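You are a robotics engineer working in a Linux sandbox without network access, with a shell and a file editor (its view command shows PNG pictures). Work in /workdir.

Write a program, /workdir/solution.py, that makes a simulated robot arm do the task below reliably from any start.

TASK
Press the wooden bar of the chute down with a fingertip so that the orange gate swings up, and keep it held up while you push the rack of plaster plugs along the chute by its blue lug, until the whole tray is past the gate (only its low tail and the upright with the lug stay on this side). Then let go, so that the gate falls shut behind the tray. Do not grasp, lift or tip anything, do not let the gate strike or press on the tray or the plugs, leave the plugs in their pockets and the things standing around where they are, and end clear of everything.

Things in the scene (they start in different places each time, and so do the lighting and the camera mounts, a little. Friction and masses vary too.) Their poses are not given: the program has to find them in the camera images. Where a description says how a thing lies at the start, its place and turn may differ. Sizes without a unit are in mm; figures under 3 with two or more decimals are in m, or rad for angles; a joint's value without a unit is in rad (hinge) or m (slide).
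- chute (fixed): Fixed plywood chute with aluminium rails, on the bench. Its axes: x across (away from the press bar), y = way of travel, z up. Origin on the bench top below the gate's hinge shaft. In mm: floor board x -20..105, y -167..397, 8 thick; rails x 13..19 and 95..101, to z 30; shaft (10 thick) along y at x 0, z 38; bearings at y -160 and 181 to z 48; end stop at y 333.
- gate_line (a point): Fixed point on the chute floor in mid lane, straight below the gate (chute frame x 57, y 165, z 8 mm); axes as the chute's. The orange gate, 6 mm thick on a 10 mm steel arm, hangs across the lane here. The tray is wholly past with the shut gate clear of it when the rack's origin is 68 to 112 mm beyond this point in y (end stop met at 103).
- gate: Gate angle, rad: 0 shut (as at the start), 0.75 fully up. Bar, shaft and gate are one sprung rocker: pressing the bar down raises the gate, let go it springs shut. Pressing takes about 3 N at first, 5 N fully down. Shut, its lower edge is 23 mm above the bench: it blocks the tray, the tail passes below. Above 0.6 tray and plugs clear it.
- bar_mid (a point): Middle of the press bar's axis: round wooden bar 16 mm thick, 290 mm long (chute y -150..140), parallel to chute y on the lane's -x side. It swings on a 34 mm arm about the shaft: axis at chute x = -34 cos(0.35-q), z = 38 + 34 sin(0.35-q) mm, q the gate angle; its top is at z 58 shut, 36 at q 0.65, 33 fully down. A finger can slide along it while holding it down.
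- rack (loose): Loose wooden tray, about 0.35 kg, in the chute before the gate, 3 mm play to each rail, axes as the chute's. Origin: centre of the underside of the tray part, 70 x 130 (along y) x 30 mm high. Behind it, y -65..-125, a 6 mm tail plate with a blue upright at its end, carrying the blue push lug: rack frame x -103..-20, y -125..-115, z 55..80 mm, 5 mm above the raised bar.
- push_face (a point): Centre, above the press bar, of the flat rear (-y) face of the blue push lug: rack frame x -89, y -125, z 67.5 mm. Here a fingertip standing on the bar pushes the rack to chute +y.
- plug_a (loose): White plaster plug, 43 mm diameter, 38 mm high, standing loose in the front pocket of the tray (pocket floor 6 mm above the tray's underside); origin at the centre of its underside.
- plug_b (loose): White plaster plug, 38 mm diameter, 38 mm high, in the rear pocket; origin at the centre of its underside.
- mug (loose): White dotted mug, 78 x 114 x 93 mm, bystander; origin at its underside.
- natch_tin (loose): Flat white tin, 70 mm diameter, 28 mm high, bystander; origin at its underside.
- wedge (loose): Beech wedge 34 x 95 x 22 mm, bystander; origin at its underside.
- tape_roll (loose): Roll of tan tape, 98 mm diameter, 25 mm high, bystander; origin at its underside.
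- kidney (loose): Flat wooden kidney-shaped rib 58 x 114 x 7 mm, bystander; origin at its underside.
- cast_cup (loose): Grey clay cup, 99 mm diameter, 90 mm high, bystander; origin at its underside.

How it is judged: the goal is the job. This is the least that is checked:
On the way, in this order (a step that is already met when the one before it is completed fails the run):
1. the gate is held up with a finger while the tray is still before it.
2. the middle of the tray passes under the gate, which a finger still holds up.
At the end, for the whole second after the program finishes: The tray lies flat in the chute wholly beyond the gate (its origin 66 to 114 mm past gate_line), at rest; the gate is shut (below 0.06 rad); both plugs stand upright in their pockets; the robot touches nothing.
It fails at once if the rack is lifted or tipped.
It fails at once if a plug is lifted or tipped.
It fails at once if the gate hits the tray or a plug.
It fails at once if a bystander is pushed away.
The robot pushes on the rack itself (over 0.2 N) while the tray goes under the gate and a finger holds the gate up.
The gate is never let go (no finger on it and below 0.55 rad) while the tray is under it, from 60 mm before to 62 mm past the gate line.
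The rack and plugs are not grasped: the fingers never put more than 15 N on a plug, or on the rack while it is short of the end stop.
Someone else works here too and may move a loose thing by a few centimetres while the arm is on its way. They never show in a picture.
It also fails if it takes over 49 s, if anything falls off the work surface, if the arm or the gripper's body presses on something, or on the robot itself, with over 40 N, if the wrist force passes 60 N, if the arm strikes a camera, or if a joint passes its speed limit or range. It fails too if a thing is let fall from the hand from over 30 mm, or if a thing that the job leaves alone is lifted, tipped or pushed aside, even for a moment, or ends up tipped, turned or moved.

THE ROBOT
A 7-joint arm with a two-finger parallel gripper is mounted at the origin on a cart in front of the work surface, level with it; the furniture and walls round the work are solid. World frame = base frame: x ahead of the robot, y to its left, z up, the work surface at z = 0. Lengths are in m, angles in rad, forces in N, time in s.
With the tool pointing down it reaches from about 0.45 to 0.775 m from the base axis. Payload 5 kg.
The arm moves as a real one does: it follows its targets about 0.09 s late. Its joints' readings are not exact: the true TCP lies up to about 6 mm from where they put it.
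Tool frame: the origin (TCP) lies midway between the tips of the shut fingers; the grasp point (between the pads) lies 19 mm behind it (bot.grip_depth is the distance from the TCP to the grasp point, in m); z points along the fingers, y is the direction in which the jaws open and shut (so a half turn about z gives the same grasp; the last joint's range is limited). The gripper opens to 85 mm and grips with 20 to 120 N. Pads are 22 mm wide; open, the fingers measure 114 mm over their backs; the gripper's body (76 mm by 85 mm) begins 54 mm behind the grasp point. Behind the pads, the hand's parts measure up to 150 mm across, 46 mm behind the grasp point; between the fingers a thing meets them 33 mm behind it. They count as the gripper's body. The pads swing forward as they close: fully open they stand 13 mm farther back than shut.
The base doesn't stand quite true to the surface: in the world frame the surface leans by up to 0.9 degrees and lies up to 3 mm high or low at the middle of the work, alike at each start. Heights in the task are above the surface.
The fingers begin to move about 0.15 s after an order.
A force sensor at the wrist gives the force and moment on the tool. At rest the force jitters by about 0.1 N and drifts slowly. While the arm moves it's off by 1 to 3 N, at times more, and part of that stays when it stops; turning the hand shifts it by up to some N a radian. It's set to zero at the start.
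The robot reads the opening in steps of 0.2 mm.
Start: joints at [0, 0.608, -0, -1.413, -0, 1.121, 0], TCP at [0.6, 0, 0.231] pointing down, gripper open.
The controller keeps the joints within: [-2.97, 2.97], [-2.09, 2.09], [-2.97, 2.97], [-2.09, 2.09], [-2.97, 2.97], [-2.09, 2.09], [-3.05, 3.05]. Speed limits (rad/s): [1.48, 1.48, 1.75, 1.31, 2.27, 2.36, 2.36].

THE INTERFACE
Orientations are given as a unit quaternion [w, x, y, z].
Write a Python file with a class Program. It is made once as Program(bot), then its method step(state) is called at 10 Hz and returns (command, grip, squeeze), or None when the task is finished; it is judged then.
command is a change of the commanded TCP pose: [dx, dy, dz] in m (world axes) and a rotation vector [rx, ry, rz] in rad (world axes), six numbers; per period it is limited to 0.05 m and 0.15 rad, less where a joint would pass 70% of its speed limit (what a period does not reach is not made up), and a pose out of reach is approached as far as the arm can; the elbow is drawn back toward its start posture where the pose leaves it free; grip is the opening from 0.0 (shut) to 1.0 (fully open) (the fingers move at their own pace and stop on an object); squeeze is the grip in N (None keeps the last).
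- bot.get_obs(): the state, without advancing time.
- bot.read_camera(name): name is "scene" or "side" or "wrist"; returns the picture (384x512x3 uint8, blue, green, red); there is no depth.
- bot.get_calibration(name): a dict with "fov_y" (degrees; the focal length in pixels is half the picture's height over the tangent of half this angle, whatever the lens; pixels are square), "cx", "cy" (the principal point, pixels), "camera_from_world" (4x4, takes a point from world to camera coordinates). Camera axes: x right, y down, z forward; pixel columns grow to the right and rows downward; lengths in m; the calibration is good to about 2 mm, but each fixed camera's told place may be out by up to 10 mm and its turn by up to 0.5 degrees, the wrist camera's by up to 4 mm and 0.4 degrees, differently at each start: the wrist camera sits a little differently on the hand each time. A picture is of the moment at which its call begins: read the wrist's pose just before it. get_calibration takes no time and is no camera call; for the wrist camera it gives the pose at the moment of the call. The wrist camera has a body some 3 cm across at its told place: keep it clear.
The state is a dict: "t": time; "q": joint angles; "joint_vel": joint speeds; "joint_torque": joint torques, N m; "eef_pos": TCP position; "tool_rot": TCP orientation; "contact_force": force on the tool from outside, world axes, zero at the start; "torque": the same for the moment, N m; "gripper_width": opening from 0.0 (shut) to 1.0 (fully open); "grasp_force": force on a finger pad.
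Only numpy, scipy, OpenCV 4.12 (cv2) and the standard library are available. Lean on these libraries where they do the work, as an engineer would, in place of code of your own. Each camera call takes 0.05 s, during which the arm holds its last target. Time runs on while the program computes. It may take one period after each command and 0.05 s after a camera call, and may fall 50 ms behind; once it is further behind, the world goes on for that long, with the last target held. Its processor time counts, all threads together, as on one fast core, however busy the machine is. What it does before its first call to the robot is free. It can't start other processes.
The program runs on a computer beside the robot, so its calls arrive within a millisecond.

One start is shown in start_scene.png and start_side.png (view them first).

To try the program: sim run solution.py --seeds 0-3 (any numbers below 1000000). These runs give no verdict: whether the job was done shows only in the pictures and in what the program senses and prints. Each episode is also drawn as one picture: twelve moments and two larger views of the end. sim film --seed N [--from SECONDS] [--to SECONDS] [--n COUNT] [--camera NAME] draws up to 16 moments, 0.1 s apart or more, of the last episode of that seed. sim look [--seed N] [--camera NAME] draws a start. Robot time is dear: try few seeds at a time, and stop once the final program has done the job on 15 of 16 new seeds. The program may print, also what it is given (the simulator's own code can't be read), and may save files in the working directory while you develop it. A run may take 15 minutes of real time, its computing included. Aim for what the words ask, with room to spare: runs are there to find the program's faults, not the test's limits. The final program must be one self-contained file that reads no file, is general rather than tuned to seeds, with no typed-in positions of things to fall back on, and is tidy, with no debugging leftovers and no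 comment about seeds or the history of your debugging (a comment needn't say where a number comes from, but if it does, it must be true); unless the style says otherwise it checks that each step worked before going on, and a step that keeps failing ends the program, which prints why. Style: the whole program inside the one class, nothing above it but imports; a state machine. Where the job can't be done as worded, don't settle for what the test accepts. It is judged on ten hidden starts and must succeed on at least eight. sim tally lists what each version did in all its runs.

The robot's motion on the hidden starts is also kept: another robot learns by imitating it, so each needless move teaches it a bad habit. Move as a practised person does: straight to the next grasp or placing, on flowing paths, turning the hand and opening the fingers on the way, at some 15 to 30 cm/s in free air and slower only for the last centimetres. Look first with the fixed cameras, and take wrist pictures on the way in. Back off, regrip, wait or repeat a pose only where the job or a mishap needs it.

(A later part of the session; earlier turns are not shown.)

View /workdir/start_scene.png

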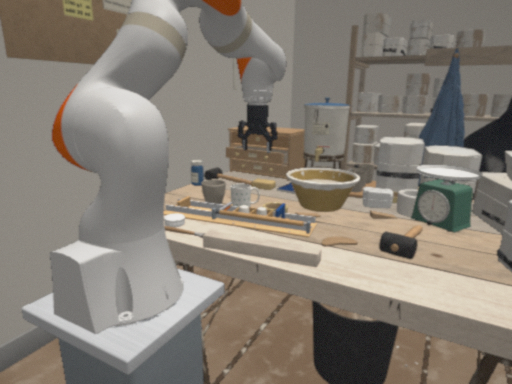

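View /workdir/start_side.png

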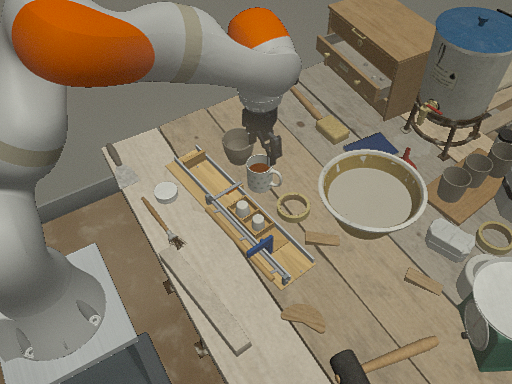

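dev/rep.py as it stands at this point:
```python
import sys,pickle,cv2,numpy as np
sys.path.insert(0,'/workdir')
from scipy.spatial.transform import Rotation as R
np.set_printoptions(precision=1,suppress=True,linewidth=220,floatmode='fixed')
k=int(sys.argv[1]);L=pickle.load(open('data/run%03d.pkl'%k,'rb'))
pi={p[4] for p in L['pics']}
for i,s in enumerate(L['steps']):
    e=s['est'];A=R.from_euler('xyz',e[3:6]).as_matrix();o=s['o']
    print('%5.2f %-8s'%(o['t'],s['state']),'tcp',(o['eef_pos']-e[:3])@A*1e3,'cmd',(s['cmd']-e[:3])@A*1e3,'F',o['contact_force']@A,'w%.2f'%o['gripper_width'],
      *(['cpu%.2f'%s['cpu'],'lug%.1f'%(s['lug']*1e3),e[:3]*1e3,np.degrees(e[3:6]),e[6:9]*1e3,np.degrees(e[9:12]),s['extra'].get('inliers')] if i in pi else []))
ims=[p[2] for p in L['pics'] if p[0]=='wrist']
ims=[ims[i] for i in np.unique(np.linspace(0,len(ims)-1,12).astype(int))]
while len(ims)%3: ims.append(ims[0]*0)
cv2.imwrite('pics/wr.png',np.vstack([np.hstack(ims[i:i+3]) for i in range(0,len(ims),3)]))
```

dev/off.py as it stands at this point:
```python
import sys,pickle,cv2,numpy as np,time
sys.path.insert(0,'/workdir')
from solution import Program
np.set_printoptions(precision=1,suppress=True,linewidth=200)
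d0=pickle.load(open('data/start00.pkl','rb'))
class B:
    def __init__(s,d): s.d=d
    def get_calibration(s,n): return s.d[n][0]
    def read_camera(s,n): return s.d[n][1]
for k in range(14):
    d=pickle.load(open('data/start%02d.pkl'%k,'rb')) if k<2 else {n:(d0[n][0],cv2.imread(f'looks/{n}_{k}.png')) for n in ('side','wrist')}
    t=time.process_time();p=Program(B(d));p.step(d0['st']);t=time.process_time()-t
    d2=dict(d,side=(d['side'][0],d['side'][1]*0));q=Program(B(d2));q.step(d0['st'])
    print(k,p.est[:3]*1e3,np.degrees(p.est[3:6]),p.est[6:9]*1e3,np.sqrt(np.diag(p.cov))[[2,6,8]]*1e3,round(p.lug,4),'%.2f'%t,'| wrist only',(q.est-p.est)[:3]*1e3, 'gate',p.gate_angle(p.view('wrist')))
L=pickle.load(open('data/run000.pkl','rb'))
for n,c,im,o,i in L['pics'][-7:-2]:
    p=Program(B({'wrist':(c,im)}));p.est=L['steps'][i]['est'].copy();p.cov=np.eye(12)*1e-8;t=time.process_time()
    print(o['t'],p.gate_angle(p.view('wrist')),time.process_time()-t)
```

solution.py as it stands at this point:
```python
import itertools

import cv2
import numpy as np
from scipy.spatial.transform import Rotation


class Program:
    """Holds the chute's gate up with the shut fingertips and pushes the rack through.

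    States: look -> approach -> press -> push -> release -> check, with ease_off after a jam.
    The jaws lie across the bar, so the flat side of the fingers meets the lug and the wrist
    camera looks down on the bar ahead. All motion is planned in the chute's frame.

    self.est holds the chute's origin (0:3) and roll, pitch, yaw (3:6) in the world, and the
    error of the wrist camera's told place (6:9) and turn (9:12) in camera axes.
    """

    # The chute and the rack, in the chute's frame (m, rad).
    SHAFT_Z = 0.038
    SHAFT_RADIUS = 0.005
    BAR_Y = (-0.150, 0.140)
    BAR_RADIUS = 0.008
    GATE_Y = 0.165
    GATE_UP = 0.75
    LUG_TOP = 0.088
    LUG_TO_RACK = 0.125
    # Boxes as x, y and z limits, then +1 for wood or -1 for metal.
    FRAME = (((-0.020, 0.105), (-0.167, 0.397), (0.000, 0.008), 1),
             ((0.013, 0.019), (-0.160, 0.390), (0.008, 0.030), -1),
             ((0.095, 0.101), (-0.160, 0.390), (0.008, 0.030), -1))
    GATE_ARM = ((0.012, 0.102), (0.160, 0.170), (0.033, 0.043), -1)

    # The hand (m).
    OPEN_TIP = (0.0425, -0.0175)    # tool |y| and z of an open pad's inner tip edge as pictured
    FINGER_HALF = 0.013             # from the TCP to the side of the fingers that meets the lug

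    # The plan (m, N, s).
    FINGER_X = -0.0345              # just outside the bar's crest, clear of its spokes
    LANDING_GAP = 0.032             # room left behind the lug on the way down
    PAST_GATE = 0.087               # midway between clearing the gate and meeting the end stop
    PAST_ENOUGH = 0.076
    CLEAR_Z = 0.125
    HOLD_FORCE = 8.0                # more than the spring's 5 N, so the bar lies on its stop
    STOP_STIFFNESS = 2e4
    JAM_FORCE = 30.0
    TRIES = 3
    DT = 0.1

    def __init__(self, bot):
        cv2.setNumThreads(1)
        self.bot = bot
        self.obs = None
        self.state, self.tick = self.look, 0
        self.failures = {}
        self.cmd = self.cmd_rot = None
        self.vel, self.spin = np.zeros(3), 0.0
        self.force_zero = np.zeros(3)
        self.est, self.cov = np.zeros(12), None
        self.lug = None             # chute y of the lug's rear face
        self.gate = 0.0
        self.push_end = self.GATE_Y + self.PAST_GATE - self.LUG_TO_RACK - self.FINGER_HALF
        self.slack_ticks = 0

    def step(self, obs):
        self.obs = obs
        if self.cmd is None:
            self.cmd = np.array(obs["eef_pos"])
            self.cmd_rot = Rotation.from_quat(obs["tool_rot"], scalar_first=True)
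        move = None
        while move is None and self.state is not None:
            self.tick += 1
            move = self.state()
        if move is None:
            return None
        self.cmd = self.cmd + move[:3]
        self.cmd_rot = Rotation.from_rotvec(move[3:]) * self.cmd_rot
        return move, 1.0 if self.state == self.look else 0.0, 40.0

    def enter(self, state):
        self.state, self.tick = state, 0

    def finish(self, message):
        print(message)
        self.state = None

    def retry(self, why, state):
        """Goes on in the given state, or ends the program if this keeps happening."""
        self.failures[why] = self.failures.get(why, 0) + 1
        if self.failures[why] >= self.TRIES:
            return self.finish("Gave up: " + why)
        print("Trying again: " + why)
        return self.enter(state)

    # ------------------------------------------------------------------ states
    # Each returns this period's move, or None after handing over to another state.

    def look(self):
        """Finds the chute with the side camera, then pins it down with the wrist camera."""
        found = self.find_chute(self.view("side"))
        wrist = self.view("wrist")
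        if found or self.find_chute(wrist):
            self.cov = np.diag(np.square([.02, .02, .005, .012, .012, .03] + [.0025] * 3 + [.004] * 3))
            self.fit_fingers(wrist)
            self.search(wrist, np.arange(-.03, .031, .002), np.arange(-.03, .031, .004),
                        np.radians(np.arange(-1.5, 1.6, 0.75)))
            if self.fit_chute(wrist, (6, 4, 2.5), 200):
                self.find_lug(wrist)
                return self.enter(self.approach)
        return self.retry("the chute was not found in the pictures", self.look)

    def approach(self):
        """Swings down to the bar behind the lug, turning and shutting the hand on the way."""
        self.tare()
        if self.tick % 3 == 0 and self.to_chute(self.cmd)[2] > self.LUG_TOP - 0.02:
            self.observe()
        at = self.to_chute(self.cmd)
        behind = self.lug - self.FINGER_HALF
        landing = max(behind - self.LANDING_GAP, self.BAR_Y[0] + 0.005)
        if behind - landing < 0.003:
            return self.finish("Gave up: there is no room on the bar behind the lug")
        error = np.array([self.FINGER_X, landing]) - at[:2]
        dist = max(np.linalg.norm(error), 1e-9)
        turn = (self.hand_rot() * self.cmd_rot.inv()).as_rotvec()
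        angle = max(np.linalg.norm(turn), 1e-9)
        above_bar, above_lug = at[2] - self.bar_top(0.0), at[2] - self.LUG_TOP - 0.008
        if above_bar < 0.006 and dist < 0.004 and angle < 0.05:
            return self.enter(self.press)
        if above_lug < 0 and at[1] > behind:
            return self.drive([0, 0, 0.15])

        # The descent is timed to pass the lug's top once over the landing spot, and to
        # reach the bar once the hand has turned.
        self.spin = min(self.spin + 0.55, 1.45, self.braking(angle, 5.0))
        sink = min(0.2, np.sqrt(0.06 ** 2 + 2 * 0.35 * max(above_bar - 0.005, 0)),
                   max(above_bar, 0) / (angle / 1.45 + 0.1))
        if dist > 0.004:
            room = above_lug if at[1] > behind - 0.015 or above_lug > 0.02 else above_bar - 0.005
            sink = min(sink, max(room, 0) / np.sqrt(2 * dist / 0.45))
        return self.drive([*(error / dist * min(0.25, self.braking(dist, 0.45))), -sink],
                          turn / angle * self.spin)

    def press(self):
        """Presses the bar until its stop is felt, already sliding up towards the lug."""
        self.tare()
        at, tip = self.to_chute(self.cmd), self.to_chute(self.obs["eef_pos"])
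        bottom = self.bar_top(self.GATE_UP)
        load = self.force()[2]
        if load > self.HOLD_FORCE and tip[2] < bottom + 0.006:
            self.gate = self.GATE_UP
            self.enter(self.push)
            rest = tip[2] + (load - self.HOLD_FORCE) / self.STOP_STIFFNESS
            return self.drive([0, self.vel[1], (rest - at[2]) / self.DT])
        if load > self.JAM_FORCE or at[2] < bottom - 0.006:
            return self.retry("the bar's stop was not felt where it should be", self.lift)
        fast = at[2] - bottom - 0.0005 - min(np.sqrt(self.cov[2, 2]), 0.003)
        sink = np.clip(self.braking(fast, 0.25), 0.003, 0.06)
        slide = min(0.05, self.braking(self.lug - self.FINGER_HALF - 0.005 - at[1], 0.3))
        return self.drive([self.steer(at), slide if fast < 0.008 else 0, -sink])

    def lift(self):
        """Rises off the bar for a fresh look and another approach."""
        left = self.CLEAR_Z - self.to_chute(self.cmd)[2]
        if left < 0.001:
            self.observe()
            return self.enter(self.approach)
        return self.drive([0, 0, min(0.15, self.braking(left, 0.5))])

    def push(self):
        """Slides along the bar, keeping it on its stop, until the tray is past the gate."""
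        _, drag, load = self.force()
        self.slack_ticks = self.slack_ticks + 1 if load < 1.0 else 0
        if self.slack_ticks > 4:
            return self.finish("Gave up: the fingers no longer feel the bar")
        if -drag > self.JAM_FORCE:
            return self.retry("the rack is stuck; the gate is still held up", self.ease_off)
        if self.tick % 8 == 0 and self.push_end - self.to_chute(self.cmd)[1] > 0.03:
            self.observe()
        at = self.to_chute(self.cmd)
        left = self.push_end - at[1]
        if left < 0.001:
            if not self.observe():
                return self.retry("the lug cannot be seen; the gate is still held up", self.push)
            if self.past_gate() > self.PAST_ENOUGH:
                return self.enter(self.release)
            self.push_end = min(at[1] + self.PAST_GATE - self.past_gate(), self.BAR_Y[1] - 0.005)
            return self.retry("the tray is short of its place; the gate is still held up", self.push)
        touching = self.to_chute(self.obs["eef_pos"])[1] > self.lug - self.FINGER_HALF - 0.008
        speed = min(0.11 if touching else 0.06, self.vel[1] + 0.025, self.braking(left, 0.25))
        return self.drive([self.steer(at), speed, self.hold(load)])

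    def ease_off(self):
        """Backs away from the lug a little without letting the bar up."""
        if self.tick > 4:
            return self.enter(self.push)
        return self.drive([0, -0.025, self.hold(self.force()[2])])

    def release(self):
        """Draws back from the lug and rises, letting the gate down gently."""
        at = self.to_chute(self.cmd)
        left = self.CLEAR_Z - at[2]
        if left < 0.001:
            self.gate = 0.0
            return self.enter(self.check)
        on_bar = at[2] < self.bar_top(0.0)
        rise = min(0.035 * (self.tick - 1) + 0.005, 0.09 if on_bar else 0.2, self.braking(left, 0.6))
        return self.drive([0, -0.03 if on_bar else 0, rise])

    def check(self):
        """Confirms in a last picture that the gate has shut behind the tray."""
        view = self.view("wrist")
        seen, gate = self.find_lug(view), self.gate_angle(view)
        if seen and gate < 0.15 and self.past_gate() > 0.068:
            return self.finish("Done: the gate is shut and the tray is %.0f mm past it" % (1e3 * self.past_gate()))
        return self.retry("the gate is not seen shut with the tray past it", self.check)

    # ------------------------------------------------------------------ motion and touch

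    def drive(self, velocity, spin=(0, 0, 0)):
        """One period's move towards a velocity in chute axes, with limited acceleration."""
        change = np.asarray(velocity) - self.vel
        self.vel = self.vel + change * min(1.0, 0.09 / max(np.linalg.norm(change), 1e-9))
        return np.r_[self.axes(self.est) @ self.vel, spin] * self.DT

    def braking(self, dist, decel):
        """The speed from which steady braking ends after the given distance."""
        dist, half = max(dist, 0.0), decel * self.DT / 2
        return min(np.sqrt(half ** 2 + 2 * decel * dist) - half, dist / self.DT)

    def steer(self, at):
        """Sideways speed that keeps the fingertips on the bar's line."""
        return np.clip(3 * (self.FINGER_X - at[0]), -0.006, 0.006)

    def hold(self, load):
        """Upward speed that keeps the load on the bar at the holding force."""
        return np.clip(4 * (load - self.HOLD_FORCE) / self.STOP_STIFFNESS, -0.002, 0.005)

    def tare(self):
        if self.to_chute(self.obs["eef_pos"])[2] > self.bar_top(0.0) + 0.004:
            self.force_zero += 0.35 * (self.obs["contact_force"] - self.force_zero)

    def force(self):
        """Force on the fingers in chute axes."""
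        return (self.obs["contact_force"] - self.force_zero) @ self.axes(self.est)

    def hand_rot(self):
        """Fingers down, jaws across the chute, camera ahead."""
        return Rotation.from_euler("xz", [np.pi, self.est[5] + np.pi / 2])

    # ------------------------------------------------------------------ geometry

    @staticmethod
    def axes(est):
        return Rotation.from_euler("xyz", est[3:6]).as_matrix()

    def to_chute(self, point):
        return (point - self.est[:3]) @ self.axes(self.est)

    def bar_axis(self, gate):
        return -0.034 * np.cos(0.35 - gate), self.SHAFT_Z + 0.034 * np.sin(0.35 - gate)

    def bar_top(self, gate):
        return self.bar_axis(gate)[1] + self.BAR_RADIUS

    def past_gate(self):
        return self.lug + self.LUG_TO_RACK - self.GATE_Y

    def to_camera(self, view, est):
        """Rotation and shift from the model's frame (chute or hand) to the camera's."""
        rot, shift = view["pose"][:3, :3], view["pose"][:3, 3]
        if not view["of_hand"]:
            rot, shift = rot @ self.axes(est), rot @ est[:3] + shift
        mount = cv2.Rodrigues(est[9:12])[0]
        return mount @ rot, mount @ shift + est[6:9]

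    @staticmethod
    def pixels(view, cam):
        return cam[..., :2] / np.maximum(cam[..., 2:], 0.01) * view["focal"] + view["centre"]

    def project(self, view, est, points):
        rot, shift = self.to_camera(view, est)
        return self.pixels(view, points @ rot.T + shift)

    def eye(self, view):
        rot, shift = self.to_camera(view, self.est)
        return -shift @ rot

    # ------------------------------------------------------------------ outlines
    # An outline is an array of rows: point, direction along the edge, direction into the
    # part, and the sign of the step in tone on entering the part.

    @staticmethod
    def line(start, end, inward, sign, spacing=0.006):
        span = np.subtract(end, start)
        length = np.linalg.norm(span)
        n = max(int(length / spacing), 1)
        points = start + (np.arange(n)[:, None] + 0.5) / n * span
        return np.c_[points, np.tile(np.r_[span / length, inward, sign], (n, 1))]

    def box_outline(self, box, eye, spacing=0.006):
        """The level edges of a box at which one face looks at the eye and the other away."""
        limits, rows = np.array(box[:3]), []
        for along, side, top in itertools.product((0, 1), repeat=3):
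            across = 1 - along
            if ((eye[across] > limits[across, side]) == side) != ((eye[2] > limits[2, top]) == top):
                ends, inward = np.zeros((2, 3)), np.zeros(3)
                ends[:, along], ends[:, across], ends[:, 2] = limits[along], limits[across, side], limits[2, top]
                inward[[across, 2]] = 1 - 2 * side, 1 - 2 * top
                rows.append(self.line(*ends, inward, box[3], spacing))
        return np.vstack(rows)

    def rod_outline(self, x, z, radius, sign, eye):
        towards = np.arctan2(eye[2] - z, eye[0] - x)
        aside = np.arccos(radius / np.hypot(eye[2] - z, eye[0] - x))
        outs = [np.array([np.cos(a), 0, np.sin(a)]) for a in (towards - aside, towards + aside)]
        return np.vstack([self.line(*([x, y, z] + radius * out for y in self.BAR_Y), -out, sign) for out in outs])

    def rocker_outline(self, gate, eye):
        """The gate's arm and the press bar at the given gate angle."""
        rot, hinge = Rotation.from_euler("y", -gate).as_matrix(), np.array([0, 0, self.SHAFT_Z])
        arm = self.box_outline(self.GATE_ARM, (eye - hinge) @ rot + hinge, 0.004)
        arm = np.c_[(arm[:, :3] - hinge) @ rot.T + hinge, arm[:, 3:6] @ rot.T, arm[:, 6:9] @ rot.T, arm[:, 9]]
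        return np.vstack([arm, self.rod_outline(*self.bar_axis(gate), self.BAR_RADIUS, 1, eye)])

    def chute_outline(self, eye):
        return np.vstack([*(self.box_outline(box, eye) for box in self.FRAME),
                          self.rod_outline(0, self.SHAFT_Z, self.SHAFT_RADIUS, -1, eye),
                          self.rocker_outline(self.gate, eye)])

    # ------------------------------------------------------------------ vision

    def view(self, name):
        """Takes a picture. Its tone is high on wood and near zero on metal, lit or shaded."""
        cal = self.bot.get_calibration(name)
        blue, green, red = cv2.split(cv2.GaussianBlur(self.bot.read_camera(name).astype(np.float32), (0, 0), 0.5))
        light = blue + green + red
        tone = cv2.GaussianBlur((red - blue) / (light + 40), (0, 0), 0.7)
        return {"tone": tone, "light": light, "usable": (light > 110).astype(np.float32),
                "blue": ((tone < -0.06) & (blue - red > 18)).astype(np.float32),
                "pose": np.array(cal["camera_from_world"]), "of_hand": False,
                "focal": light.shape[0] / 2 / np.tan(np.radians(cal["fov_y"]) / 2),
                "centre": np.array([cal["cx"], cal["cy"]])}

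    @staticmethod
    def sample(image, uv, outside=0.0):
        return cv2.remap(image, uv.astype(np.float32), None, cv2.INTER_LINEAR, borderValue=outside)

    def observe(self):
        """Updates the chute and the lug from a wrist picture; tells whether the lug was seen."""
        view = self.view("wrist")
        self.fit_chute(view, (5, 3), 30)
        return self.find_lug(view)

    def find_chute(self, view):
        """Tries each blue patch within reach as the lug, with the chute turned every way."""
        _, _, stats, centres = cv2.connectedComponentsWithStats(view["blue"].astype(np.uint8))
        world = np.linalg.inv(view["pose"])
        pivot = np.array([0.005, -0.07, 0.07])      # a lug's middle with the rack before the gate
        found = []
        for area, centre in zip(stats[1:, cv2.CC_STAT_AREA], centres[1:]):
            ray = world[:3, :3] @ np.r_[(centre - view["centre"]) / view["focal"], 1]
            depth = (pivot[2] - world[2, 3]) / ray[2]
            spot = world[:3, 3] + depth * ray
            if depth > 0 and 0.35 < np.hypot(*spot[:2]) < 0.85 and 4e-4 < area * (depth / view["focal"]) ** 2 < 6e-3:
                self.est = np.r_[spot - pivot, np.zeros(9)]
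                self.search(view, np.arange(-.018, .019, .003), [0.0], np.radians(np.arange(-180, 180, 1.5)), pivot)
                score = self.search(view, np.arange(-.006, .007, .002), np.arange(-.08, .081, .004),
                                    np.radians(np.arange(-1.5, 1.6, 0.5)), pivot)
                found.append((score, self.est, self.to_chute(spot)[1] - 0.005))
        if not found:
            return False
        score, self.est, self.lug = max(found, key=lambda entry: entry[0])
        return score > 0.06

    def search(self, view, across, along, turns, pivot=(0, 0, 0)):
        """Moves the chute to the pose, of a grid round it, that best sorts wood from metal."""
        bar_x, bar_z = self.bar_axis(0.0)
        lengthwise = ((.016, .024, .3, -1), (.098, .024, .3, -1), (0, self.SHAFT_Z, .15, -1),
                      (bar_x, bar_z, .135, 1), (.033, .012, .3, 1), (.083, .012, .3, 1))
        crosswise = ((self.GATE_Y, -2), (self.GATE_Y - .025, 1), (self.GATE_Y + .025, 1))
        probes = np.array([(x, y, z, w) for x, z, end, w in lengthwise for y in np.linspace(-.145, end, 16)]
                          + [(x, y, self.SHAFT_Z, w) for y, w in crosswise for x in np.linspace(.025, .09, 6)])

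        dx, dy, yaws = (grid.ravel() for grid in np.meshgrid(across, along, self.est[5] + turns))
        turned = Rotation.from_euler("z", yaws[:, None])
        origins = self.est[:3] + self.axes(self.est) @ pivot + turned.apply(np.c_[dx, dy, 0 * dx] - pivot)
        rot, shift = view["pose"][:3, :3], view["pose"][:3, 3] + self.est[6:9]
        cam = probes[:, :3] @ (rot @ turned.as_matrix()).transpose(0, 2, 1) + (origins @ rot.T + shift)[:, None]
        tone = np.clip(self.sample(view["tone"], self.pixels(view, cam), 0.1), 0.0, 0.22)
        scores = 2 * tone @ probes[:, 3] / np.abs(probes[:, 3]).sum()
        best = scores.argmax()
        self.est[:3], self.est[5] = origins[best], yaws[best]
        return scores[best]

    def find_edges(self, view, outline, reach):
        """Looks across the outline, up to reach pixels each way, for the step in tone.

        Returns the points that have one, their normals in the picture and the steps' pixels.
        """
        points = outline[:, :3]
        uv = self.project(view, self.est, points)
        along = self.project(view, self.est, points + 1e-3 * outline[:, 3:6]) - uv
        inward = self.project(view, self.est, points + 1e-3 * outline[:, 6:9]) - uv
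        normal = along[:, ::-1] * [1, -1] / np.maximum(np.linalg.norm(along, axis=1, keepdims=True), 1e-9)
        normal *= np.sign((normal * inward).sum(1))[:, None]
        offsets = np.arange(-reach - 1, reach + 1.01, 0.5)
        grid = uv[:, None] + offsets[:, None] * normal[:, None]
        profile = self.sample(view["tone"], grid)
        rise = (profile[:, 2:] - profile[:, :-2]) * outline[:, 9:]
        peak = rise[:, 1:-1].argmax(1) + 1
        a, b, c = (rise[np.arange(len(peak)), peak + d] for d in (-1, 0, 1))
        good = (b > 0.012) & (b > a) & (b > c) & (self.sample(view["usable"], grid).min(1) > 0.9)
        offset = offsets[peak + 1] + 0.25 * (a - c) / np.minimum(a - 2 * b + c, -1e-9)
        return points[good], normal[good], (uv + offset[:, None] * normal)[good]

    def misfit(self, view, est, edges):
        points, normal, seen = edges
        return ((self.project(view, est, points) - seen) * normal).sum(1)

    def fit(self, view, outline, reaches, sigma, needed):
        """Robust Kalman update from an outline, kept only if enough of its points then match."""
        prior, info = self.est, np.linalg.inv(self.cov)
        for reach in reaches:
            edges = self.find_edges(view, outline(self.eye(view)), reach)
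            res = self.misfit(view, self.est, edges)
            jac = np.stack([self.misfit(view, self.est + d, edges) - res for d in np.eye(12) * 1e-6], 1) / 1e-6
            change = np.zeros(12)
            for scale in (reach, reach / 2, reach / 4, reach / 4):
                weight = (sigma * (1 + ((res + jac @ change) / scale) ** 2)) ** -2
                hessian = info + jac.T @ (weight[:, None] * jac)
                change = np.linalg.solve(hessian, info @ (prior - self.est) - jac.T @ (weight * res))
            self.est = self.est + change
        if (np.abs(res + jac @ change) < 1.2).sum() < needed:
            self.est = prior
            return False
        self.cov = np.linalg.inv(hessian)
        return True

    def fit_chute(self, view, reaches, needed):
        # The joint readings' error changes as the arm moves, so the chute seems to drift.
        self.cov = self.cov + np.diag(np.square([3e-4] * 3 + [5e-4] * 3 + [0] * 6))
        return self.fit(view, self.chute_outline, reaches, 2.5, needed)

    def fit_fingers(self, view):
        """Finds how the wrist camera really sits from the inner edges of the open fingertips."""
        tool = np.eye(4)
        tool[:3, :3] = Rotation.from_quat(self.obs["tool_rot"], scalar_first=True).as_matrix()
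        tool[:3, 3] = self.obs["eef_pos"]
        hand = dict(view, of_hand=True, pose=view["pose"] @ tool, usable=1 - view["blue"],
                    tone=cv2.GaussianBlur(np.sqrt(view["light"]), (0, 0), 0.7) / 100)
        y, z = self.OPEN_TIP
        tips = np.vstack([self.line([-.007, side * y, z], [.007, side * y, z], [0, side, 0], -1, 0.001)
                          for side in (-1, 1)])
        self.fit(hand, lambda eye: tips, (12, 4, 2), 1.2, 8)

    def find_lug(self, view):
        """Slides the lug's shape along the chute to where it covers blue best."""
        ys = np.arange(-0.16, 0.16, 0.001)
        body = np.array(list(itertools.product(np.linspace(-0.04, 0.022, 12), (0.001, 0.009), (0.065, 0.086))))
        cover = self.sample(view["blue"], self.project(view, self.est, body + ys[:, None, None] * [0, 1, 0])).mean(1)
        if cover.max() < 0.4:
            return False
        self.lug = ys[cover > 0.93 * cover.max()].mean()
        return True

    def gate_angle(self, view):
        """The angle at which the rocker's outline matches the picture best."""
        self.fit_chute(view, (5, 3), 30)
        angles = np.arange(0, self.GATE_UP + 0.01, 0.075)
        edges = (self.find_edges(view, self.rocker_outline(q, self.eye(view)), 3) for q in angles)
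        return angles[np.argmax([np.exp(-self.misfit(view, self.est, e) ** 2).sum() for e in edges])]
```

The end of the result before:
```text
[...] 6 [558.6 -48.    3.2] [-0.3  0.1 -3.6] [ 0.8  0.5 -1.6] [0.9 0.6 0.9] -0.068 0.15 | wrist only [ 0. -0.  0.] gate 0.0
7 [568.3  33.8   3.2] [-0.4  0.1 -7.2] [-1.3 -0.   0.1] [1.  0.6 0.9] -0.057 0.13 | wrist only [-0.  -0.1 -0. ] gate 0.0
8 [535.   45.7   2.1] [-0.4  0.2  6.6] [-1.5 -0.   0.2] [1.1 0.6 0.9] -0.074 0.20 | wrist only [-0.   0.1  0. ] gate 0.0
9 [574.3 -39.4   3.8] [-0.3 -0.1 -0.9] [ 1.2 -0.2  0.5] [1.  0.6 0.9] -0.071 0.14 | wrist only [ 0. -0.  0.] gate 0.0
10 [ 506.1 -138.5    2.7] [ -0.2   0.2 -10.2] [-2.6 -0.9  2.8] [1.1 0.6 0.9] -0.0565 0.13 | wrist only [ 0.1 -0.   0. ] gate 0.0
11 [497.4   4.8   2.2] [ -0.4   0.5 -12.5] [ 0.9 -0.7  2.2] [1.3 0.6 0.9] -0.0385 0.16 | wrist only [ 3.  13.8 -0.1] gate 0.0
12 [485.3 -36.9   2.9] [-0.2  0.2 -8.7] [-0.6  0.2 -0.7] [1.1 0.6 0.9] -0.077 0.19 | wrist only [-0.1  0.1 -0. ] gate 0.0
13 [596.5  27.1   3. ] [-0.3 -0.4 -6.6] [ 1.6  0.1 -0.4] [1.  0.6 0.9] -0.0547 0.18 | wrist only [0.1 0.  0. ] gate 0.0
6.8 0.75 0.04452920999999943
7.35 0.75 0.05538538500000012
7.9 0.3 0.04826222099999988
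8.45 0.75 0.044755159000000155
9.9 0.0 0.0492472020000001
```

```bash
cd /workdir; python3 - <<'E'
s=open('solution.py').read()
s=s.replace('''            self.search(wrist, np.arange(-.03, .031, .002), np.arange(-.03, .031, .004),
                        np.radians(np.arange(-1.5, 1.6, 0.75)))
            if self.fit_chute(wrist, (6, 4, 2.5), 200):
''','''            self.search(wrist, np.arange(-.04, .041, .002), [0.0], np.radians(np.arange(-3, 3.1, 0.5)))
            self.search(wrist, np.arange(-.004, .005, .002), np.arange(-.06, .061, .002), np.radians([-0.5, 0, 0.5]))
            if (self.fit_chute(wrist, (6, 4, 2.5), 200)
                    and self.matches(wrist, self.arm_outline(0.0, self.eye(wrist))) > 12):
''')
s=s.replace('''    def rocker_outline(self, gate, eye):
        """The gate's arm and the press bar at the given gate angle."""
        rot,''','''    def arm_outline(self, gate, eye):
        rot,''')
s=s.replace('''        arm = np.c_[(arm[:, :3] - hinge) @ rot.T + hinge, arm[:, 3:6] @ rot.T, arm[:, 6:9] @ rot.T, arm[:, 9]]
        return np.vstack([arm, self.rod_outline(*self.bar_axis(gate), self.BAR_RADIUS, 1, eye)])
''','''        return np.c_[(arm[:, :3] - hinge) @ rot.T + hinge, arm[:, 3:6] @ rot.T, arm[:, 6:9] @ rot.T, arm[:, 9]]

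    def rocker_outline(self, gate, eye):
        return np.vstack([self.arm_outline(gate, eye), self.rod_outline(*self.bar_axis(gate), self.BAR_RADIUS, 1, eye)])
''')
s=s.replace('''    def fit(self, view,''','''    def matches(self, view, outline):
        """A soft count of the outline's points that lie on an edge in the picture."""
        return np.exp(-(self.misfit(view, self.est, self.find_edges(view, outline, 3)) / 1.5) ** 2).sum()

    def fit(self, view,''')
s=s.replace('''        edges = (self.find_edges(view, self.rocker_outline(q, self.eye(view)), 3) for q in angles)
        return angles[np.argmax([np.exp(-self.misfit(view, self.est, e) ** 2).sum() for e in edges])]
''','''        return max(angles, key=lambda gate: self.matches(view, self.rocker_outline(gate, self.eye(view))))
''')
open('solution.py','w').write(s)
s=open('dev/off.py').read()
s=s.replace("'gate',p.gate","'arm %.0f'%p.matches(v:=p.view('wrist'),p.arm_outline(0,p.eye(v))),'gate',p.gate")
open('dev/off.py','w').write(s)
E
OMP_NUM_THREADS=1 python3 dev/off.py; cat solution.py dev/wrap.txt > dev/try.py; sim run dev/try.py --seeds 10-11; python3 dev/rep.py 2 ; python3 dev/rep.py 1
```

```text
0 [519.3  92.6   2.5] [-0.1  0.3 -3.1] [ 1.  -0.   0.1] [1.1 0.6 0.9] -0.081 0.16 | wrist only [-0.  0. -0.] arm 19 gate 0.0
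1 [554.6  41.3   2.8] [-0.1  0.2 10.9] [-2.8 -0.2  0.7] [1.1 0.6 0.9] -0.0735 0.15 | wrist only [0. 0. 0.] arm 19 gate 0.0
2 [525.  -55.6   1.3] [ -0.5   0.2 -11. ] [ 0.7  0.  -0.1] [2.4 0.9 2.2] -0.057 0.13 | wrist only [-0.  -0.1 -0. ] arm 26 gate 0.0
3 [501.4 -20.    1.9] [-0.2  0.4  1.6] [-0.2  0.1 -0.4] [1.  0.6 0.9] -0.076 0.13 | wrist only [-0. -0. -0.] arm 20 gate 0.0
4 [540.3 -25.2   3.3] [-0.3  0.2  3.1] [-0.2 -1.3  4.2] [1.1 0.6 0.9] -0.0694 0.13 | wrist only [-0.  -0.1 -0. ] arm 18 gate 0.0
5 [591.7  20.6   3.2] [-0.3 -0.2 -6.1] [ 0.7 -0.8  2.5] [1.  0.6 0.9] -0.076 0.14 | wrist only [ 0.  0. -0.] arm 19 gate 0.0
6 [558.6 -48.    3.2] [-0.3  0.1 -3.6] [ 0.9  0.5 -1.6] [0.9 0.6 0.9] -0.068 0.15 | wrist only [-0.  0.  0.] arm 24 gate 0.0
7 [568.2  33.7   3.1] [-0.4  0.1 -7.2] [-1.3 -0.   0.1] [1.  0.6 0.9] -0.057 0.13 | wrist only [-0. -0. -0.] arm 18 gate 0.0
8 [535.   45.7   2.1] [-0.4  0.2  6.6] [-1.5 -0.   0.2] [1.1 0.6 0.9] -0.074 0.12 | wrist only [-0.   0.2  0.1] arm 22 gate 0.0
9 [574.3 -39.4   3.8] [-0.3 -0.1 -0.9] [ 1.3 -0.2  0.5] [1.  0.6 0.9] -0.071 0.15 | wrist only [-0. -0. -0.] arm 22 gate 0.0
10 [ 506.1 -138.5    2.7] [ -0.2   0.2 -10.2] [-2.6 -0.9  2.8] [1.1 0.6 0.9] -0.0565 0.16 | wrist only [ 0.1 -0.   0. ] arm 38 gate 0.0
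11 [500.5  18.7   2.1] [ -0.4   0.4 -12.5] [ 0.8 -0.7  2.2] [1.  0.6 0.9] -0.053 0.16 | wrist only [-0. -0.  0.] arm 20 gate 0.0
12 [485.3 -36.9   2.9] [-0.2  0.2 -8.7] [-0.6  0.2 -0.7] [1.1 0.6 0.9] -0.077 0.16 | wrist only [0.  0.1 0. ] arm 25 gate 0.0
13 [596.5  27.1   3. ] [-0.3 -0.4 -6.6] [ 1.6  0.1 -0.4] [1.  0.6 0.9] -0.0547 0.15 | wrist only [0.  0.1 0. ] arm 19 gate 0.0
6.8 0.75 0.062352567999999664
7.35 0.75 0.0668760690000001
7.9 0.6749999999999999 0.06152410700000033
8.45 0.75 0.06001868699999946
9.9 0.0 0.06497418899999996
seed 10: ran (8.85 s)
  peaks (forces smoothed over 0.04 s; joint_speed as a share of its limit): {'wrist_N': 11.42, 'joint_speed': 0.7}
  printed:
    Done: the gate is shut and the tray is 92 mm past it
    log 1
seed 11: ran (8.0 s)
  peaks (forces smoothed over 0.04 s; joint_speed as a share of its limit): {'wrist_N': 14.64, 'joint_speed': 0.65}
  printed:
    Done: the gate is shut and the tray is 87 mm past it
    log 2
seed 10 drawn, picture: /workdir/pics/film_5_10.png
seed 11 drawn, picture: /workdir/pics/film_5_11.png
2 run
 0.00 approach tcp [ 99.6   1.6 230.0] cmd [ 93.4  -3.0 225.2] F [0.0 0.0 0.0] w1.00 cpu0.29 lug-53.0 [500.4  18.7   2.1] [ -0.4   0.4 -12.5] [ 0.8 -0.7  2.2] [-0.0  0.1  0.0] None
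 0.20 approach tcp [ 97.7   0.2 228.4] cmd [ 81.1 -12.1 215.8] F [0.6 0.5 1.3] w1.00
 0.30 approach tcp [ 90.8  -4.8 222.1] cmd [ 63.3 -25.5 201.5] F [1.7 0.9 1.3] w0.94 cpu0.05 lug-55.1 [499.6  18.3   2.6] [ -0.4   0.4 -12.5] [ 0.9 -0.9  2.0] [ 0.0  0.0 -0.0] None
 0.45 approach tcp [ 76.5 -15.8 211.1] cmd [ 43.4 -40.7 187.3] F [2.4 1.2 1.6] w0.69
 0.55 approach tcp [ 58.9 -29.3 198.0] cmd [ 23.5 -55.9 173.4] F [ 0.2  0.2 -0.0] w0.51
 0.65 approach tcp [ 37.4 -45.3 183.7] cmd [  3.4 -70.8 159.5] F [ 0.5  1.4 -0.6] w0.33 cpu0.04 lug-55.0 [501.6  18.7   2.8] [ -0.4   0.4 -12.4] [0.8 0.1 2.5] [-0.1  0.1  0.0] None
 0.80 approach tcp [ 16.7 -61.0 169.1] cmd [-11.3 -82.2 145.7] F [2.7 0.9 1.4] w0.06
 0.90 approach tcp [  0.5 -73.5 156.1] cmd [-22.5 -90.8 131.9] F [ 1.2 -0.9  0.1] w0.00
 1.00 approach tcp [-15.5 -85.3 141.9] cmd [-31.7 -95.9 115.7] F [-0.2 -0.6  0.9] w0.00 cpu0.05 lug-52.5 [503.9  19.3   3.1] [ -0.4   0.3 -12.3] [0.8 2.1 3.1] [-0.1  0.1  0.1] None
 1.15 approach tcp [-26.4 -93.2 126.7] cmd [-34.5 -97.5  95.7] F [ 1.0 -0.1  0.9] w0.00
 1.25 approach tcp [-31.7 -96.3 110.6] cmd [-34.5 -97.5  79.3] F [-0.8  0.7  0.7] w0.00
 1.35 approach tcp [-34.4 -97.7  92.6] cmd [-34.5 -96.5  67.2] F [-0.3 -0.6 -0.8] w0.00 cpu0.04 lug-51.5 [504.6  19.3   3.0] [ -0.4   0.2 -12.4] [0.7 2.7 3.3] [-0.1  0.1  0.0] None
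 1.50 approach tcp [-34.6 -97.3  76.0] cmd [-34.5 -96.5  59.0] F [ 1.2 -0.0  1.2] w0.00
 1.60 press    tcp [-34.5 -96.6  65.7] cmd [-34.5 -96.5  53.0] F [-0.4  0.1  0.0] w0.00
 1.70 press    tcp [-34.5 -96.5  57.8] cmd [-34.5 -96.5  47.0] F [-0.2 -0.3 -0.5] w0.00
 1.80 press    tcp [-34.8 -96.5  51.6] cmd [-34.5 -96.5  41.0] F [-4.5 -0.3  6.0] w-0.00
 1.90 press    tcp [-34.8 -96.5  45.6] cmd [-34.5 -91.5  36.2] F [-3.7  0.0  5.1] w-0.00
 2.00 press    tcp [-34.7 -95.1  40.0] cmd [-34.5 -86.5  34.1] F [-0.8 -4.8  4.7] w-0.00
 2.10 press    tcp [-34.5 -90.6  36.0] cmd [-34.5 -81.5  33.8] F [ 0.3 -3.8  5.4] w-0.00
 2.20 press    tcp [-34.5 -85.6  34.2] cmd [-34.5 -76.5  33.5] F [ 0.5 -4.1  3.8] w-0.00
 2.30 press    tcp [-34.4 -80.6  33.8] cmd [-34.5 -71.5  33.2] F [ 0.3 -4.8  5.0] w-0.00
 2.40 press    tcp [-34.4 -75.6  33.5] cmd [-34.5 -69.5  32.9] F [ 0.5 -4.4  4.6] w-0.00
 2.50 press    tcp [-34.4 -71.5  33.2] cmd [-34.5 -69.5  32.6] F [ 0.2 -4.0  5.2] w-0.00
 2.60 press    tcp [-34.4 -69.9  32.9] cmd [-34.5 -69.5  32.3] F [ 0.2 -4.1  4.9] w-0.00
 2.70 press    tcp [-34.4 -69.7  32.6] cmd [-34.5 -69.5  32.0] F [ 0.5 -4.1  5.3] w-0.00
 2.80 press    tcp [-34.4 -69.7  32.3] cmd [-34.5 -69.5  31.7] F [ 0.9 -4.2  5.0] w-0.00
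 2.90 press    tcp [-34.4 -69.7  32.0] cmd [-34.5 -69.5  31.4] F [ 0.9 -4.1  5.5] w0.00
 3.00 press    tcp [-34.3 -69.7  31.7] cmd [-34.5 -69.5  31.1] F [ 1.3 -3.8  5.4] w0.00
 3.10 press    tcp [-34.3 -69.7  31.4] cmd [-34.5 -69.5  30.8] F [ 1.5 -3.9  5.1] w0.00
 3.20 press    tcp [-34.3 -69.7  31.1] cmd [-34.5 -69.5  30.5] F [ 1.7 -3.9  5.3] w0.00
 3.30 push     tcp [-34.2 -69.7  30.9] cmd [-34.5 -69.5  31.1] F [ 0.6 -4.5 11.9] w-0.00
 3.40 push     tcp [-34.2 -69.7  30.9] cmd [-34.5 -67.0  31.1] F [ 0.4 -3.9 10.3] w-0.00
 3.50 push     tcp [-34.3 -69.0  31.1] cmd [-34.5 -62.0  31.0] F [ 0.6 -4.2  4.9] w0.00
 3.60 push     tcp [-34.4 -66.0  31.2] cmd [-34.5 -54.5  31.0] F [ 0.2 -5.9  5.2] w-0.00
 3.70 push     tcp [-34.4 -60.4  31.1] cmd [-34.5 -44.5  30.9] F [-0.3 -6.6  5.9] w-0.00
 3.80 push     tcp [-34.4 -52.5  31.1] cmd [-34.5 -33.5  30.9] F [ 0.0 -7.9  6.7] w-0.00
 3.90 push     tcp [-34.4 -42.4  31.0] cmd [-34.5 -22.5  30.9] F [ 0.1 -8.4  7.6] w-0.00
 4.00 push     tcp [-34.4 -31.5  31.0] cmd [-34.5 -11.5  30.9] F [ 0.6 -8.9  9.5] w-0.00
 4.10 push     tcp [-34.6 -20.6  31.0] cmd [-34.6  -0.6  30.9] F [  0.3 -10.1   9.3] w-0.00 cpu0.05 lug-6.5 [504.8  19.3   3.0] [ -0.4   0.1 -12.5] [0.7 2.8 3.3] [-0.1  0.1 -0.0] None
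 4.25 push     tcp [-34.6  -9.0  31.0] cmd [-34.6  10.4  31.0] F [ -0.5 -10.6   9.5] w-0.00
 4.35 push     tcp [-34.5   1.4  31.1] cmd [-34.6  21.4  31.0] F [ 0.8 -9.5  9.0] w-0.00
 4.45 push     tcp [-34.5  12.4  31.1] cmd [-34.5  32.4  31.0] F [-0.2 -8.8  9.6] w-0.00
 4.55 push     tcp [-34.5  23.4  31.1] cmd [-34.5  43.4  31.0] F [-0.3 -9.3  9.1] w-0.00
 4.65 push     tcp [-34.4  34.4  31.1] cmd [-34.5  54.4  31.0] F [ 0.0 -9.2  8.9] w-0.00
 4.75 push     tcp [-34.4  45.4  31.1] cmd [-34.5  65.4  31.1] F [-0.1 -8.4  9.0] w-0.00
 4.85 push     tcp [-34.4  56.3  31.1] cmd [-34.5  76.4  31.1] F [ 0.4 -9.6  9.8] w-0.00
 4.95 push     tcp [-34.1  67.5  31.3] cmd [-34.3  87.6  31.3] F [  0.5 -10.0   9.1] w-0.00 cpu0.05 lug81.5 [504.7  19.2   2.9] [ -0.4   0.1 -12.4] [0.8 2.8 3.3] [-0.0  0.1  0.0] None
 5.10 push     tcp [-34.2  79.2  31.4] cmd [-34.4  97.9  31.3] F [ -0.7 -11.7  10.5] w-0.00
 5.20 push     tcp [-34.2  89.3  31.4] cmd [-34.4 105.7  31.3] F [ 0.2 -9.0  9.3] w-0.00
 5.30 push     tcp [-34.3  98.9  31.4] cmd [-34.4 111.0  31.4] F [-0.0 -8.7  9.0] w-0.00
 5.40 push     tcp [-34.3 106.1  31.4] cmd [-34.5 113.8  31.4] F [ 0.7 -8.5  9.4] w-0.00
 5.50 release  tcp [-34.2 110.5  31.5] cmd [-34.3 110.5  32.0] F [ 0.6 -8.4  8.7] w-0.00 cpu0.04 lug123.5 [504.6  19.6   2.8] [ -0.4   0.1 -12.4] [0.8 2.6 3.3] [-0.1  0.1  0.0] None
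 5.65 release  tcp [-34.2 112.2  31.7] cmd [-34.3 107.5  36.0] F [-0.3  2.9  4.2] w-0.00
 5.75 release  tcp [-34.3 110.1  33.3] cmd [-34.3 104.5  43.5] F [-0.1  2.9  3.4] w-0.00
 5.85 release  tcp [-34.3 107.0  38.1] cmd [-34.3 101.5  52.5] F [0.5 1.6 2.1] w-0.00
 5.95 release  tcp [-34.3 103.9  45.8] cmd [-34.3  98.5  61.5] F [1.3 0.7 0.8] w-0.00
 6.05 release  tcp [-34.2 100.9  54.6] cmd [-34.3  98.3  79.0] F [ 0.4 -0.1  0.1] w0.00
 6.15 release  tcp [-34.4  98.6  66.2] cmd [-34.3  98.3  99.0] F [ 0.6 -0.2 -0.3] w0.00
 6.25 release  tcp [-34.3  98.3  83.8] cmd [-34.3  98.3 113.9] F [ 0.4 -0.3 -0.9] w0.00
 6.35 release  tcp [-34.1  98.4 102.0] cmd [-34.3  98.3 122.8] F [ 0.6 -0.9  0.1] w0.00
 6.45 release  tcp [-34.1  98.4 115.5] cmd [-34.3  98.3 125.0] F [-0.3 -0.3  0.9] w0.00
 6.55 None     tcp [-33.9  98.2 122.9] cmd [-34.1  98.1 125.1] F [-0.1  0.4  1.4] w0.00 cpu0.07 lug126.5 [504.6  19.9   2.7] [ -0.4   0.1 -12.4] [0.8 2.7 3.3] [-0.0  0.1  0.0] None
 0.00 approach tcp [ 66.8 152.2 229.6] cmd [ 63.8 144.6 225.6] F [0.0 0.0 0.0] w1.00 cpu0.26 lug-56.5 [ 506.2 -138.5    2.6] [ -0.2   0.2 -10.2] [-2.6 -0.9  2.7] [-0.0 -0.0  0.0] None
 0.20 approach tcp [ 65.9 149.9 228.3] cmd [ 57.8 129.6 217.9] F [0.5 1.2 0.1] w1.00
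 0.30 approach tcp [ 61.7 140.6 223.4] cmd [ 48.2 106.8 206.5] F [-0.3  1.3  0.7] w0.94 cpu0.05 lug-56.5 [ 506.4 -138.6    2.7] [ -0.2   0.3 -10.2] [-2.6 -0.8  2.7] [-0.0 -0.0  0.0] None
 0.45 approach tcp [ 54.8 122.9 214.4] cmd [ 39.0  83.5 195.4] F [1.4 2.8 1.0] w0.69
 0.55 approach tcp [ 46.6 101.9 204.2] cmd [ 29.8  60.3 184.8] F [-0.8  0.4  0.3] w0.51
 0.65 approach tcp [ 35.8  78.9 193.4] cmd [ 18.8  36.5 174.6] F [-0.1 -0.7 -0.5] w0.33 cpu0.05 lug-56.5 [ 508.6 -138.4    2.8] [ -0.2   0.3 -10.1] [-2.6  0.5  3.3] [-0.1 -0.0  0.1] None
 0.80 approach tcp [ 26.4  55.1 182.8] cmd [  9.8  13.2 164.9] F [0.2 2.1 0.1] w0.06
 0.90 approach tcp [ 18.3  34.1 173.7] cmd [  0.8 -10.1 155.6] F [-0.2  0.6 -0.2] w0.00
 1.00 approach tcp [  9.9  11.6 164.3] cmd [ -8.0 -33.4 146.4] F [ 0.7 -0.5 -0.6] w0.00 cpu0.03 lug-56.5 [ 508.6 -138.5    3.0] [ -0.2   0.2 -10.1] [-2.5  0.4  3.2] [-0.1 -0.0  0.1] None
 1.15 approach tcp [  0.7 -12.2 154.9] cmd [-16.5 -55.3 137.5] F [1.2 1.7 1.8] w0.00
 1.25 approach tcp [ -7.4 -33.1 146.7] cmd [-23.4 -73.0 128.7] F [ 0.7  0.4 -0.5] w0.00
 1.35 approach tcp [-15.6 -53.8 137.8] cmd [-28.8 -86.3 119.6] F [ 0.0 -0.6  0.0] w0.00 cpu0.04 lug-55.5 [ 508.8 -138.6    3.0] [ -0.2   0.2 -10.1] [-2.5  0.5  3.3] [-0.1 -0.1  0.1] None
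 1.50 approach tcp [-22.6 -71.5 128.4] cmd [-32.4 -95.3 110.6] F [1.1 1.0 0.9] w0.00
 1.60 approach tcp [-27.1 -82.6 119.9] cmd [ -34.7 -100.9   93.3] F [-0.2 -1.3 -0.1] w0.00
 1.70 approach tcp [-30.4 -90.8 108.3] cmd [ -34.5 -100.0   77.5] F [ 0.7 -1.1  2.0] w0.00 cpu0.04 lug-55.0 [ 509.0 -138.7    3.0] [ -0.3   0.1 -10.0] [-2.4  0.5  3.3] [-0.1 -0.1  0.1] None
 1.85 approach tcp [-32.2 -95.0  91.0] cmd [ -34.5 -100.0   65.7] F [ 0.0 -0.9  1.7] w0.00
 1.95 approach tcp [-32.1 -94.5  77.5] cmd [ -34.5 -100.0   58.1] F [-0.3  0.2 -0.3] w0.00
 2.05 press    tcp [-32.2 -94.4  66.7] cmd [ -34.5 -100.0   52.1] F [-0.1  0.3 -0.4] w0.00
 2.15 press    tcp [-32.2 -94.4  59.3] cmd [ -34.5 -100.0   46.1] F [0.4 0.0 0.0] w0.00
 2.25 press    tcp [-32.5 -94.5  53.1] cmd [ -34.5 -100.0   40.1] F [-5.0 -0.3  5.7] w-0.00
 2.35 press    tcp [-32.4 -94.5  47.1] cmd [-34.5 -95.0  35.7] F [-3.7 -0.6  5.0] w0.00
 2.45 press    tcp [-32.3 -93.1  41.7] cmd [-34.5 -90.0  33.9] F [-1.1 -4.8  4.5] w0.00
 2.55 press    tcp [-32.1 -88.6  38.0] cmd [-34.5 -85.0  33.6] F [ 0.3 -4.3  4.5] w-0.00
 2.65 press    tcp [-32.0 -83.6  36.5] cmd [-34.5 -80.0  33.3] F [ 0.3 -4.2  4.0] w-0.00
 2.75 press    tcp [-32.0 -78.6  36.1] cmd [-34.5 -75.0  33.0] F [ 0.0 -4.6  3.6] w-0.00
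 2.85 press    tcp [-32.0 -73.6  35.8] cmd [-34.5 -73.0  32.7] F [-0.0 -4.2  4.5] w-0.00
 2.95 press    tcp [-32.0 -69.5  35.5] cmd [-34.5 -73.0  32.4] F [ 0.1 -3.6  4.1] w-0.00
 3.05 press    tcp [-32.0 -68.0  35.2] cmd [-34.5 -73.0  32.1] F [-0.3 -4.7  4.5] w0.00
 3.15 press    tcp [-31.9 -67.8  34.9] cmd [-34.5 -73.0  31.8] F [-0.0 -5.2  4.9] w-0.00
 3.25 press    tcp [-31.9 -67.8  34.6] cmd [-34.5 -73.0  31.5] F [ 0.2 -5.1  5.1] w0.00
 3.35 press    tcp [-31.9 -67.8  34.3] cmd [-34.5 -73.0  31.2] F [ 0.6 -4.8  4.9] w0.00
 3.45 press    tcp [-31.9 -67.8  34.0] cmd [-34.5 -73.0  30.9] F [ 0.7 -5.0  5.0] w0.00
 3.55 press    tcp [-31.9 -67.8  33.7] cmd [-34.5 -73.0  30.6] F [ 1.2 -4.5  5.2] w0.00
 3.65 press    tcp [-31.8 -67.8  33.5] cmd [-34.5 -73.0  30.3] F [ 1.7 -4.5  5.2] w0.00
 3.75 press    tcp [-31.8 -67.8  33.2] cmd [-34.5 -73.0  30.0] F [ 1.7 -4.8  5.6] w0.00
 3.85 press    tcp [-31.8 -67.8  32.9] cmd [-34.5 -73.0  29.7] F [ 2.1 -4.5  5.5] w0.00
 3.95 press    tcp [-31.7 -67.8  32.6] cmd [-34.5 -73.0  29.4] F [ 2.5 -4.0  5.4] w0.00
 4.05 press    tcp [-31.7 -67.8  32.3] cmd [-34.5 -73.0  29.1] F [ 2.6 -4.0  5.4] w0.00
 4.15 push     tcp [-31.7 -67.8  32.1] cmd [-34.5 -73.0  32.2] F [ 1.6 -4.1 11.3] w0.00
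 4.25 push     tcp [-31.8 -67.8  32.8] cmd [-34.5 -70.5  32.1] F [ 1.4 -4.0  3.7] w0.00
 4.35 push     tcp [-31.9 -67.0  34.5] cmd [-34.5 -65.5  32.0] F [-0.2 -4.9  3.9] w0.00
 4.45 push     tcp [-32.0 -64.0  34.6] cmd [-34.5 -58.0  32.0] F [-0.4 -6.7  4.3] w0.00
 4.55 push     tcp [-32.0 -58.5  34.6] cmd [-34.5 -48.0  31.9] F [-0.5 -7.2  5.2] w-0.00
 4.65 push     tcp [-32.0 -50.4  34.5] cmd [-34.5 -37.0  31.9] F [-0.5 -7.8  4.8] w-0.00
 4.75 push     tcp [-32.0 -40.3  34.4] cmd [-34.5 -26.0  31.8] F [-0.4 -6.5  4.7] w-0.00
 4.85 push     tcp [-31.9 -29.3  34.4] cmd [-34.5 -15.0  31.7] F [ 0.3 -6.3  5.4] w-0.00
 4.95 push     tcp [-32.3 -18.6  34.1] cmd [-34.7  -4.2  31.5] F [-0.1 -5.8  4.8] w-0.00 cpu0.04 lug-6.5 [ 509.4 -138.6    3.2] [ -0.2   0.1 -10.1] [-2.4  0.7  3.4] [-0.1 -0.1  0.0] None
 5.10 push     tcp [-32.2  -6.9  34.1] cmd [-34.7   6.8  31.4] F [-0.5 -8.3  4.6] w-0.00
 5.20 push     tcp [-32.2   3.4  34.0] cmd [-34.6  17.8  31.4] F [-1.1 -6.1  4.6] w-0.00
 5.30 push     tcp [-32.1  14.4  33.9] cmd [-34.6  28.8  31.3] F [ 0.2 -6.9  5.0] w-0.00
 5.40 push     tcp [-32.1  25.4  33.9] cmd [-34.6  39.8  31.2] F [ 0.5 -6.3  4.6] w-0.00
 5.50 push     tcp [-32.0  36.4  33.8] cmd [-34.5  50.8  31.2] F [ 0.1 -6.1  4.7] w-0.00
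 5.60 push     tcp [-32.0  47.4  33.7] cmd [-34.5  61.8  31.1] F [-0.4 -6.1  5.3] w-0.00
 5.70 push     tcp [-32.0  58.4  33.7] cmd [-34.5  72.8  31.0] F [-0.2 -6.2  4.9] w-0.00
 5.80 push     tcp [-32.0  69.6  33.6] cmd [-34.5  83.9  31.0] F [-0.4 -6.6  4.5] w-0.00 cpu0.04 lug81.5 [ 509.4 -138.8    3.1] [ -0.3   0.1 -10.1] [-2.4  0.8  3.4] [-0.1 -0.1  0.1] None
 5.95 push     tcp [-32.0  81.3  33.6] cmd [-34.5  94.9  30.9] F [-0.0 -7.8  4.9] w-0.00
 6.05 push     tcp [-32.0  91.6  33.5] cmd [-34.5 103.5  30.9] F [-0.3 -5.9  5.1] w-0.00
 6.15 push     tcp [-32.0 101.9  33.4] cmd [-34.5 109.6  30.8] F [ 0.2 -6.9  4.9] w-0.00
 6.25 push     tcp [-32.0 109.9  33.4] cmd [-34.5 113.2  30.8] F [ 0.3 -5.8  4.8] w-0.00
 6.35 release  tcp [-32.0 115.5  33.3] cmd [-34.5 110.3  31.2] F [ 0.2 -5.8  4.7] w-0.00 cpu0.04 lug127.5 [ 509.3 -138.9    3.2] [ -0.2   0.1 -10.1] [-2.4  0.9  3.4] [-0.1 -0.1  0.1] None
 6.50 release  tcp [-32.0 117.7  33.4] cmd [-34.5 107.3  35.2] F [-0.4  4.3  4.4] w-0.00
 6.60 release  tcp [-32.0 115.4  34.9] cmd [-34.5 104.3  42.7] F [-0.0  2.8  3.3] w-0.00
 6.70 release  tcp [-32.1 112.3  39.7] cmd [-34.5 101.3  51.7] F [0.8 1.5 1.9] w-0.00
 6.80 release  tcp [-32.0 109.3  47.4] cmd [-34.5  98.3  60.7] F [1.2 0.3 0.5] w-0.00
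 6.90 release  tcp [-32.0 106.2  56.2] cmd [-34.5  98.2  78.2] F [-0.3 -0.5  0.1] w-0.00
 7.00 release  tcp [-32.2 104.0  67.9] cmd [-34.5  98.2  98.2] F [-0.0 -0.3 -1.3] w0.00
 7.10 release  tcp [-32.1 103.7  85.5] cmd [-34.5  98.2 113.4] F [-0.3 -0.4 -1.2] w0.00
 7.20 release  tcp [-31.9 103.7 103.8] cmd [-34.5  98.2 122.6] F [ 0.3 -0.6 -0.2] w0.00
 7.30 release  tcp [-31.9 103.7 117.4] cmd [-34.5  98.2 125.0] F [-0.0 -1.0  0.5] w0.00
 7.40 None     tcp [-31.4 103.9 125.1] cmd [-34.0  98.3 125.1] F [0.0 0.1 1.3] w0.00 cpu0.07 lug131.5 [ 509.0 -139.0    3.2] [ -0.3   0.1 -10.1] [-2.2  0.7  3.3] [-0.1 -0.1  0.1] None
```

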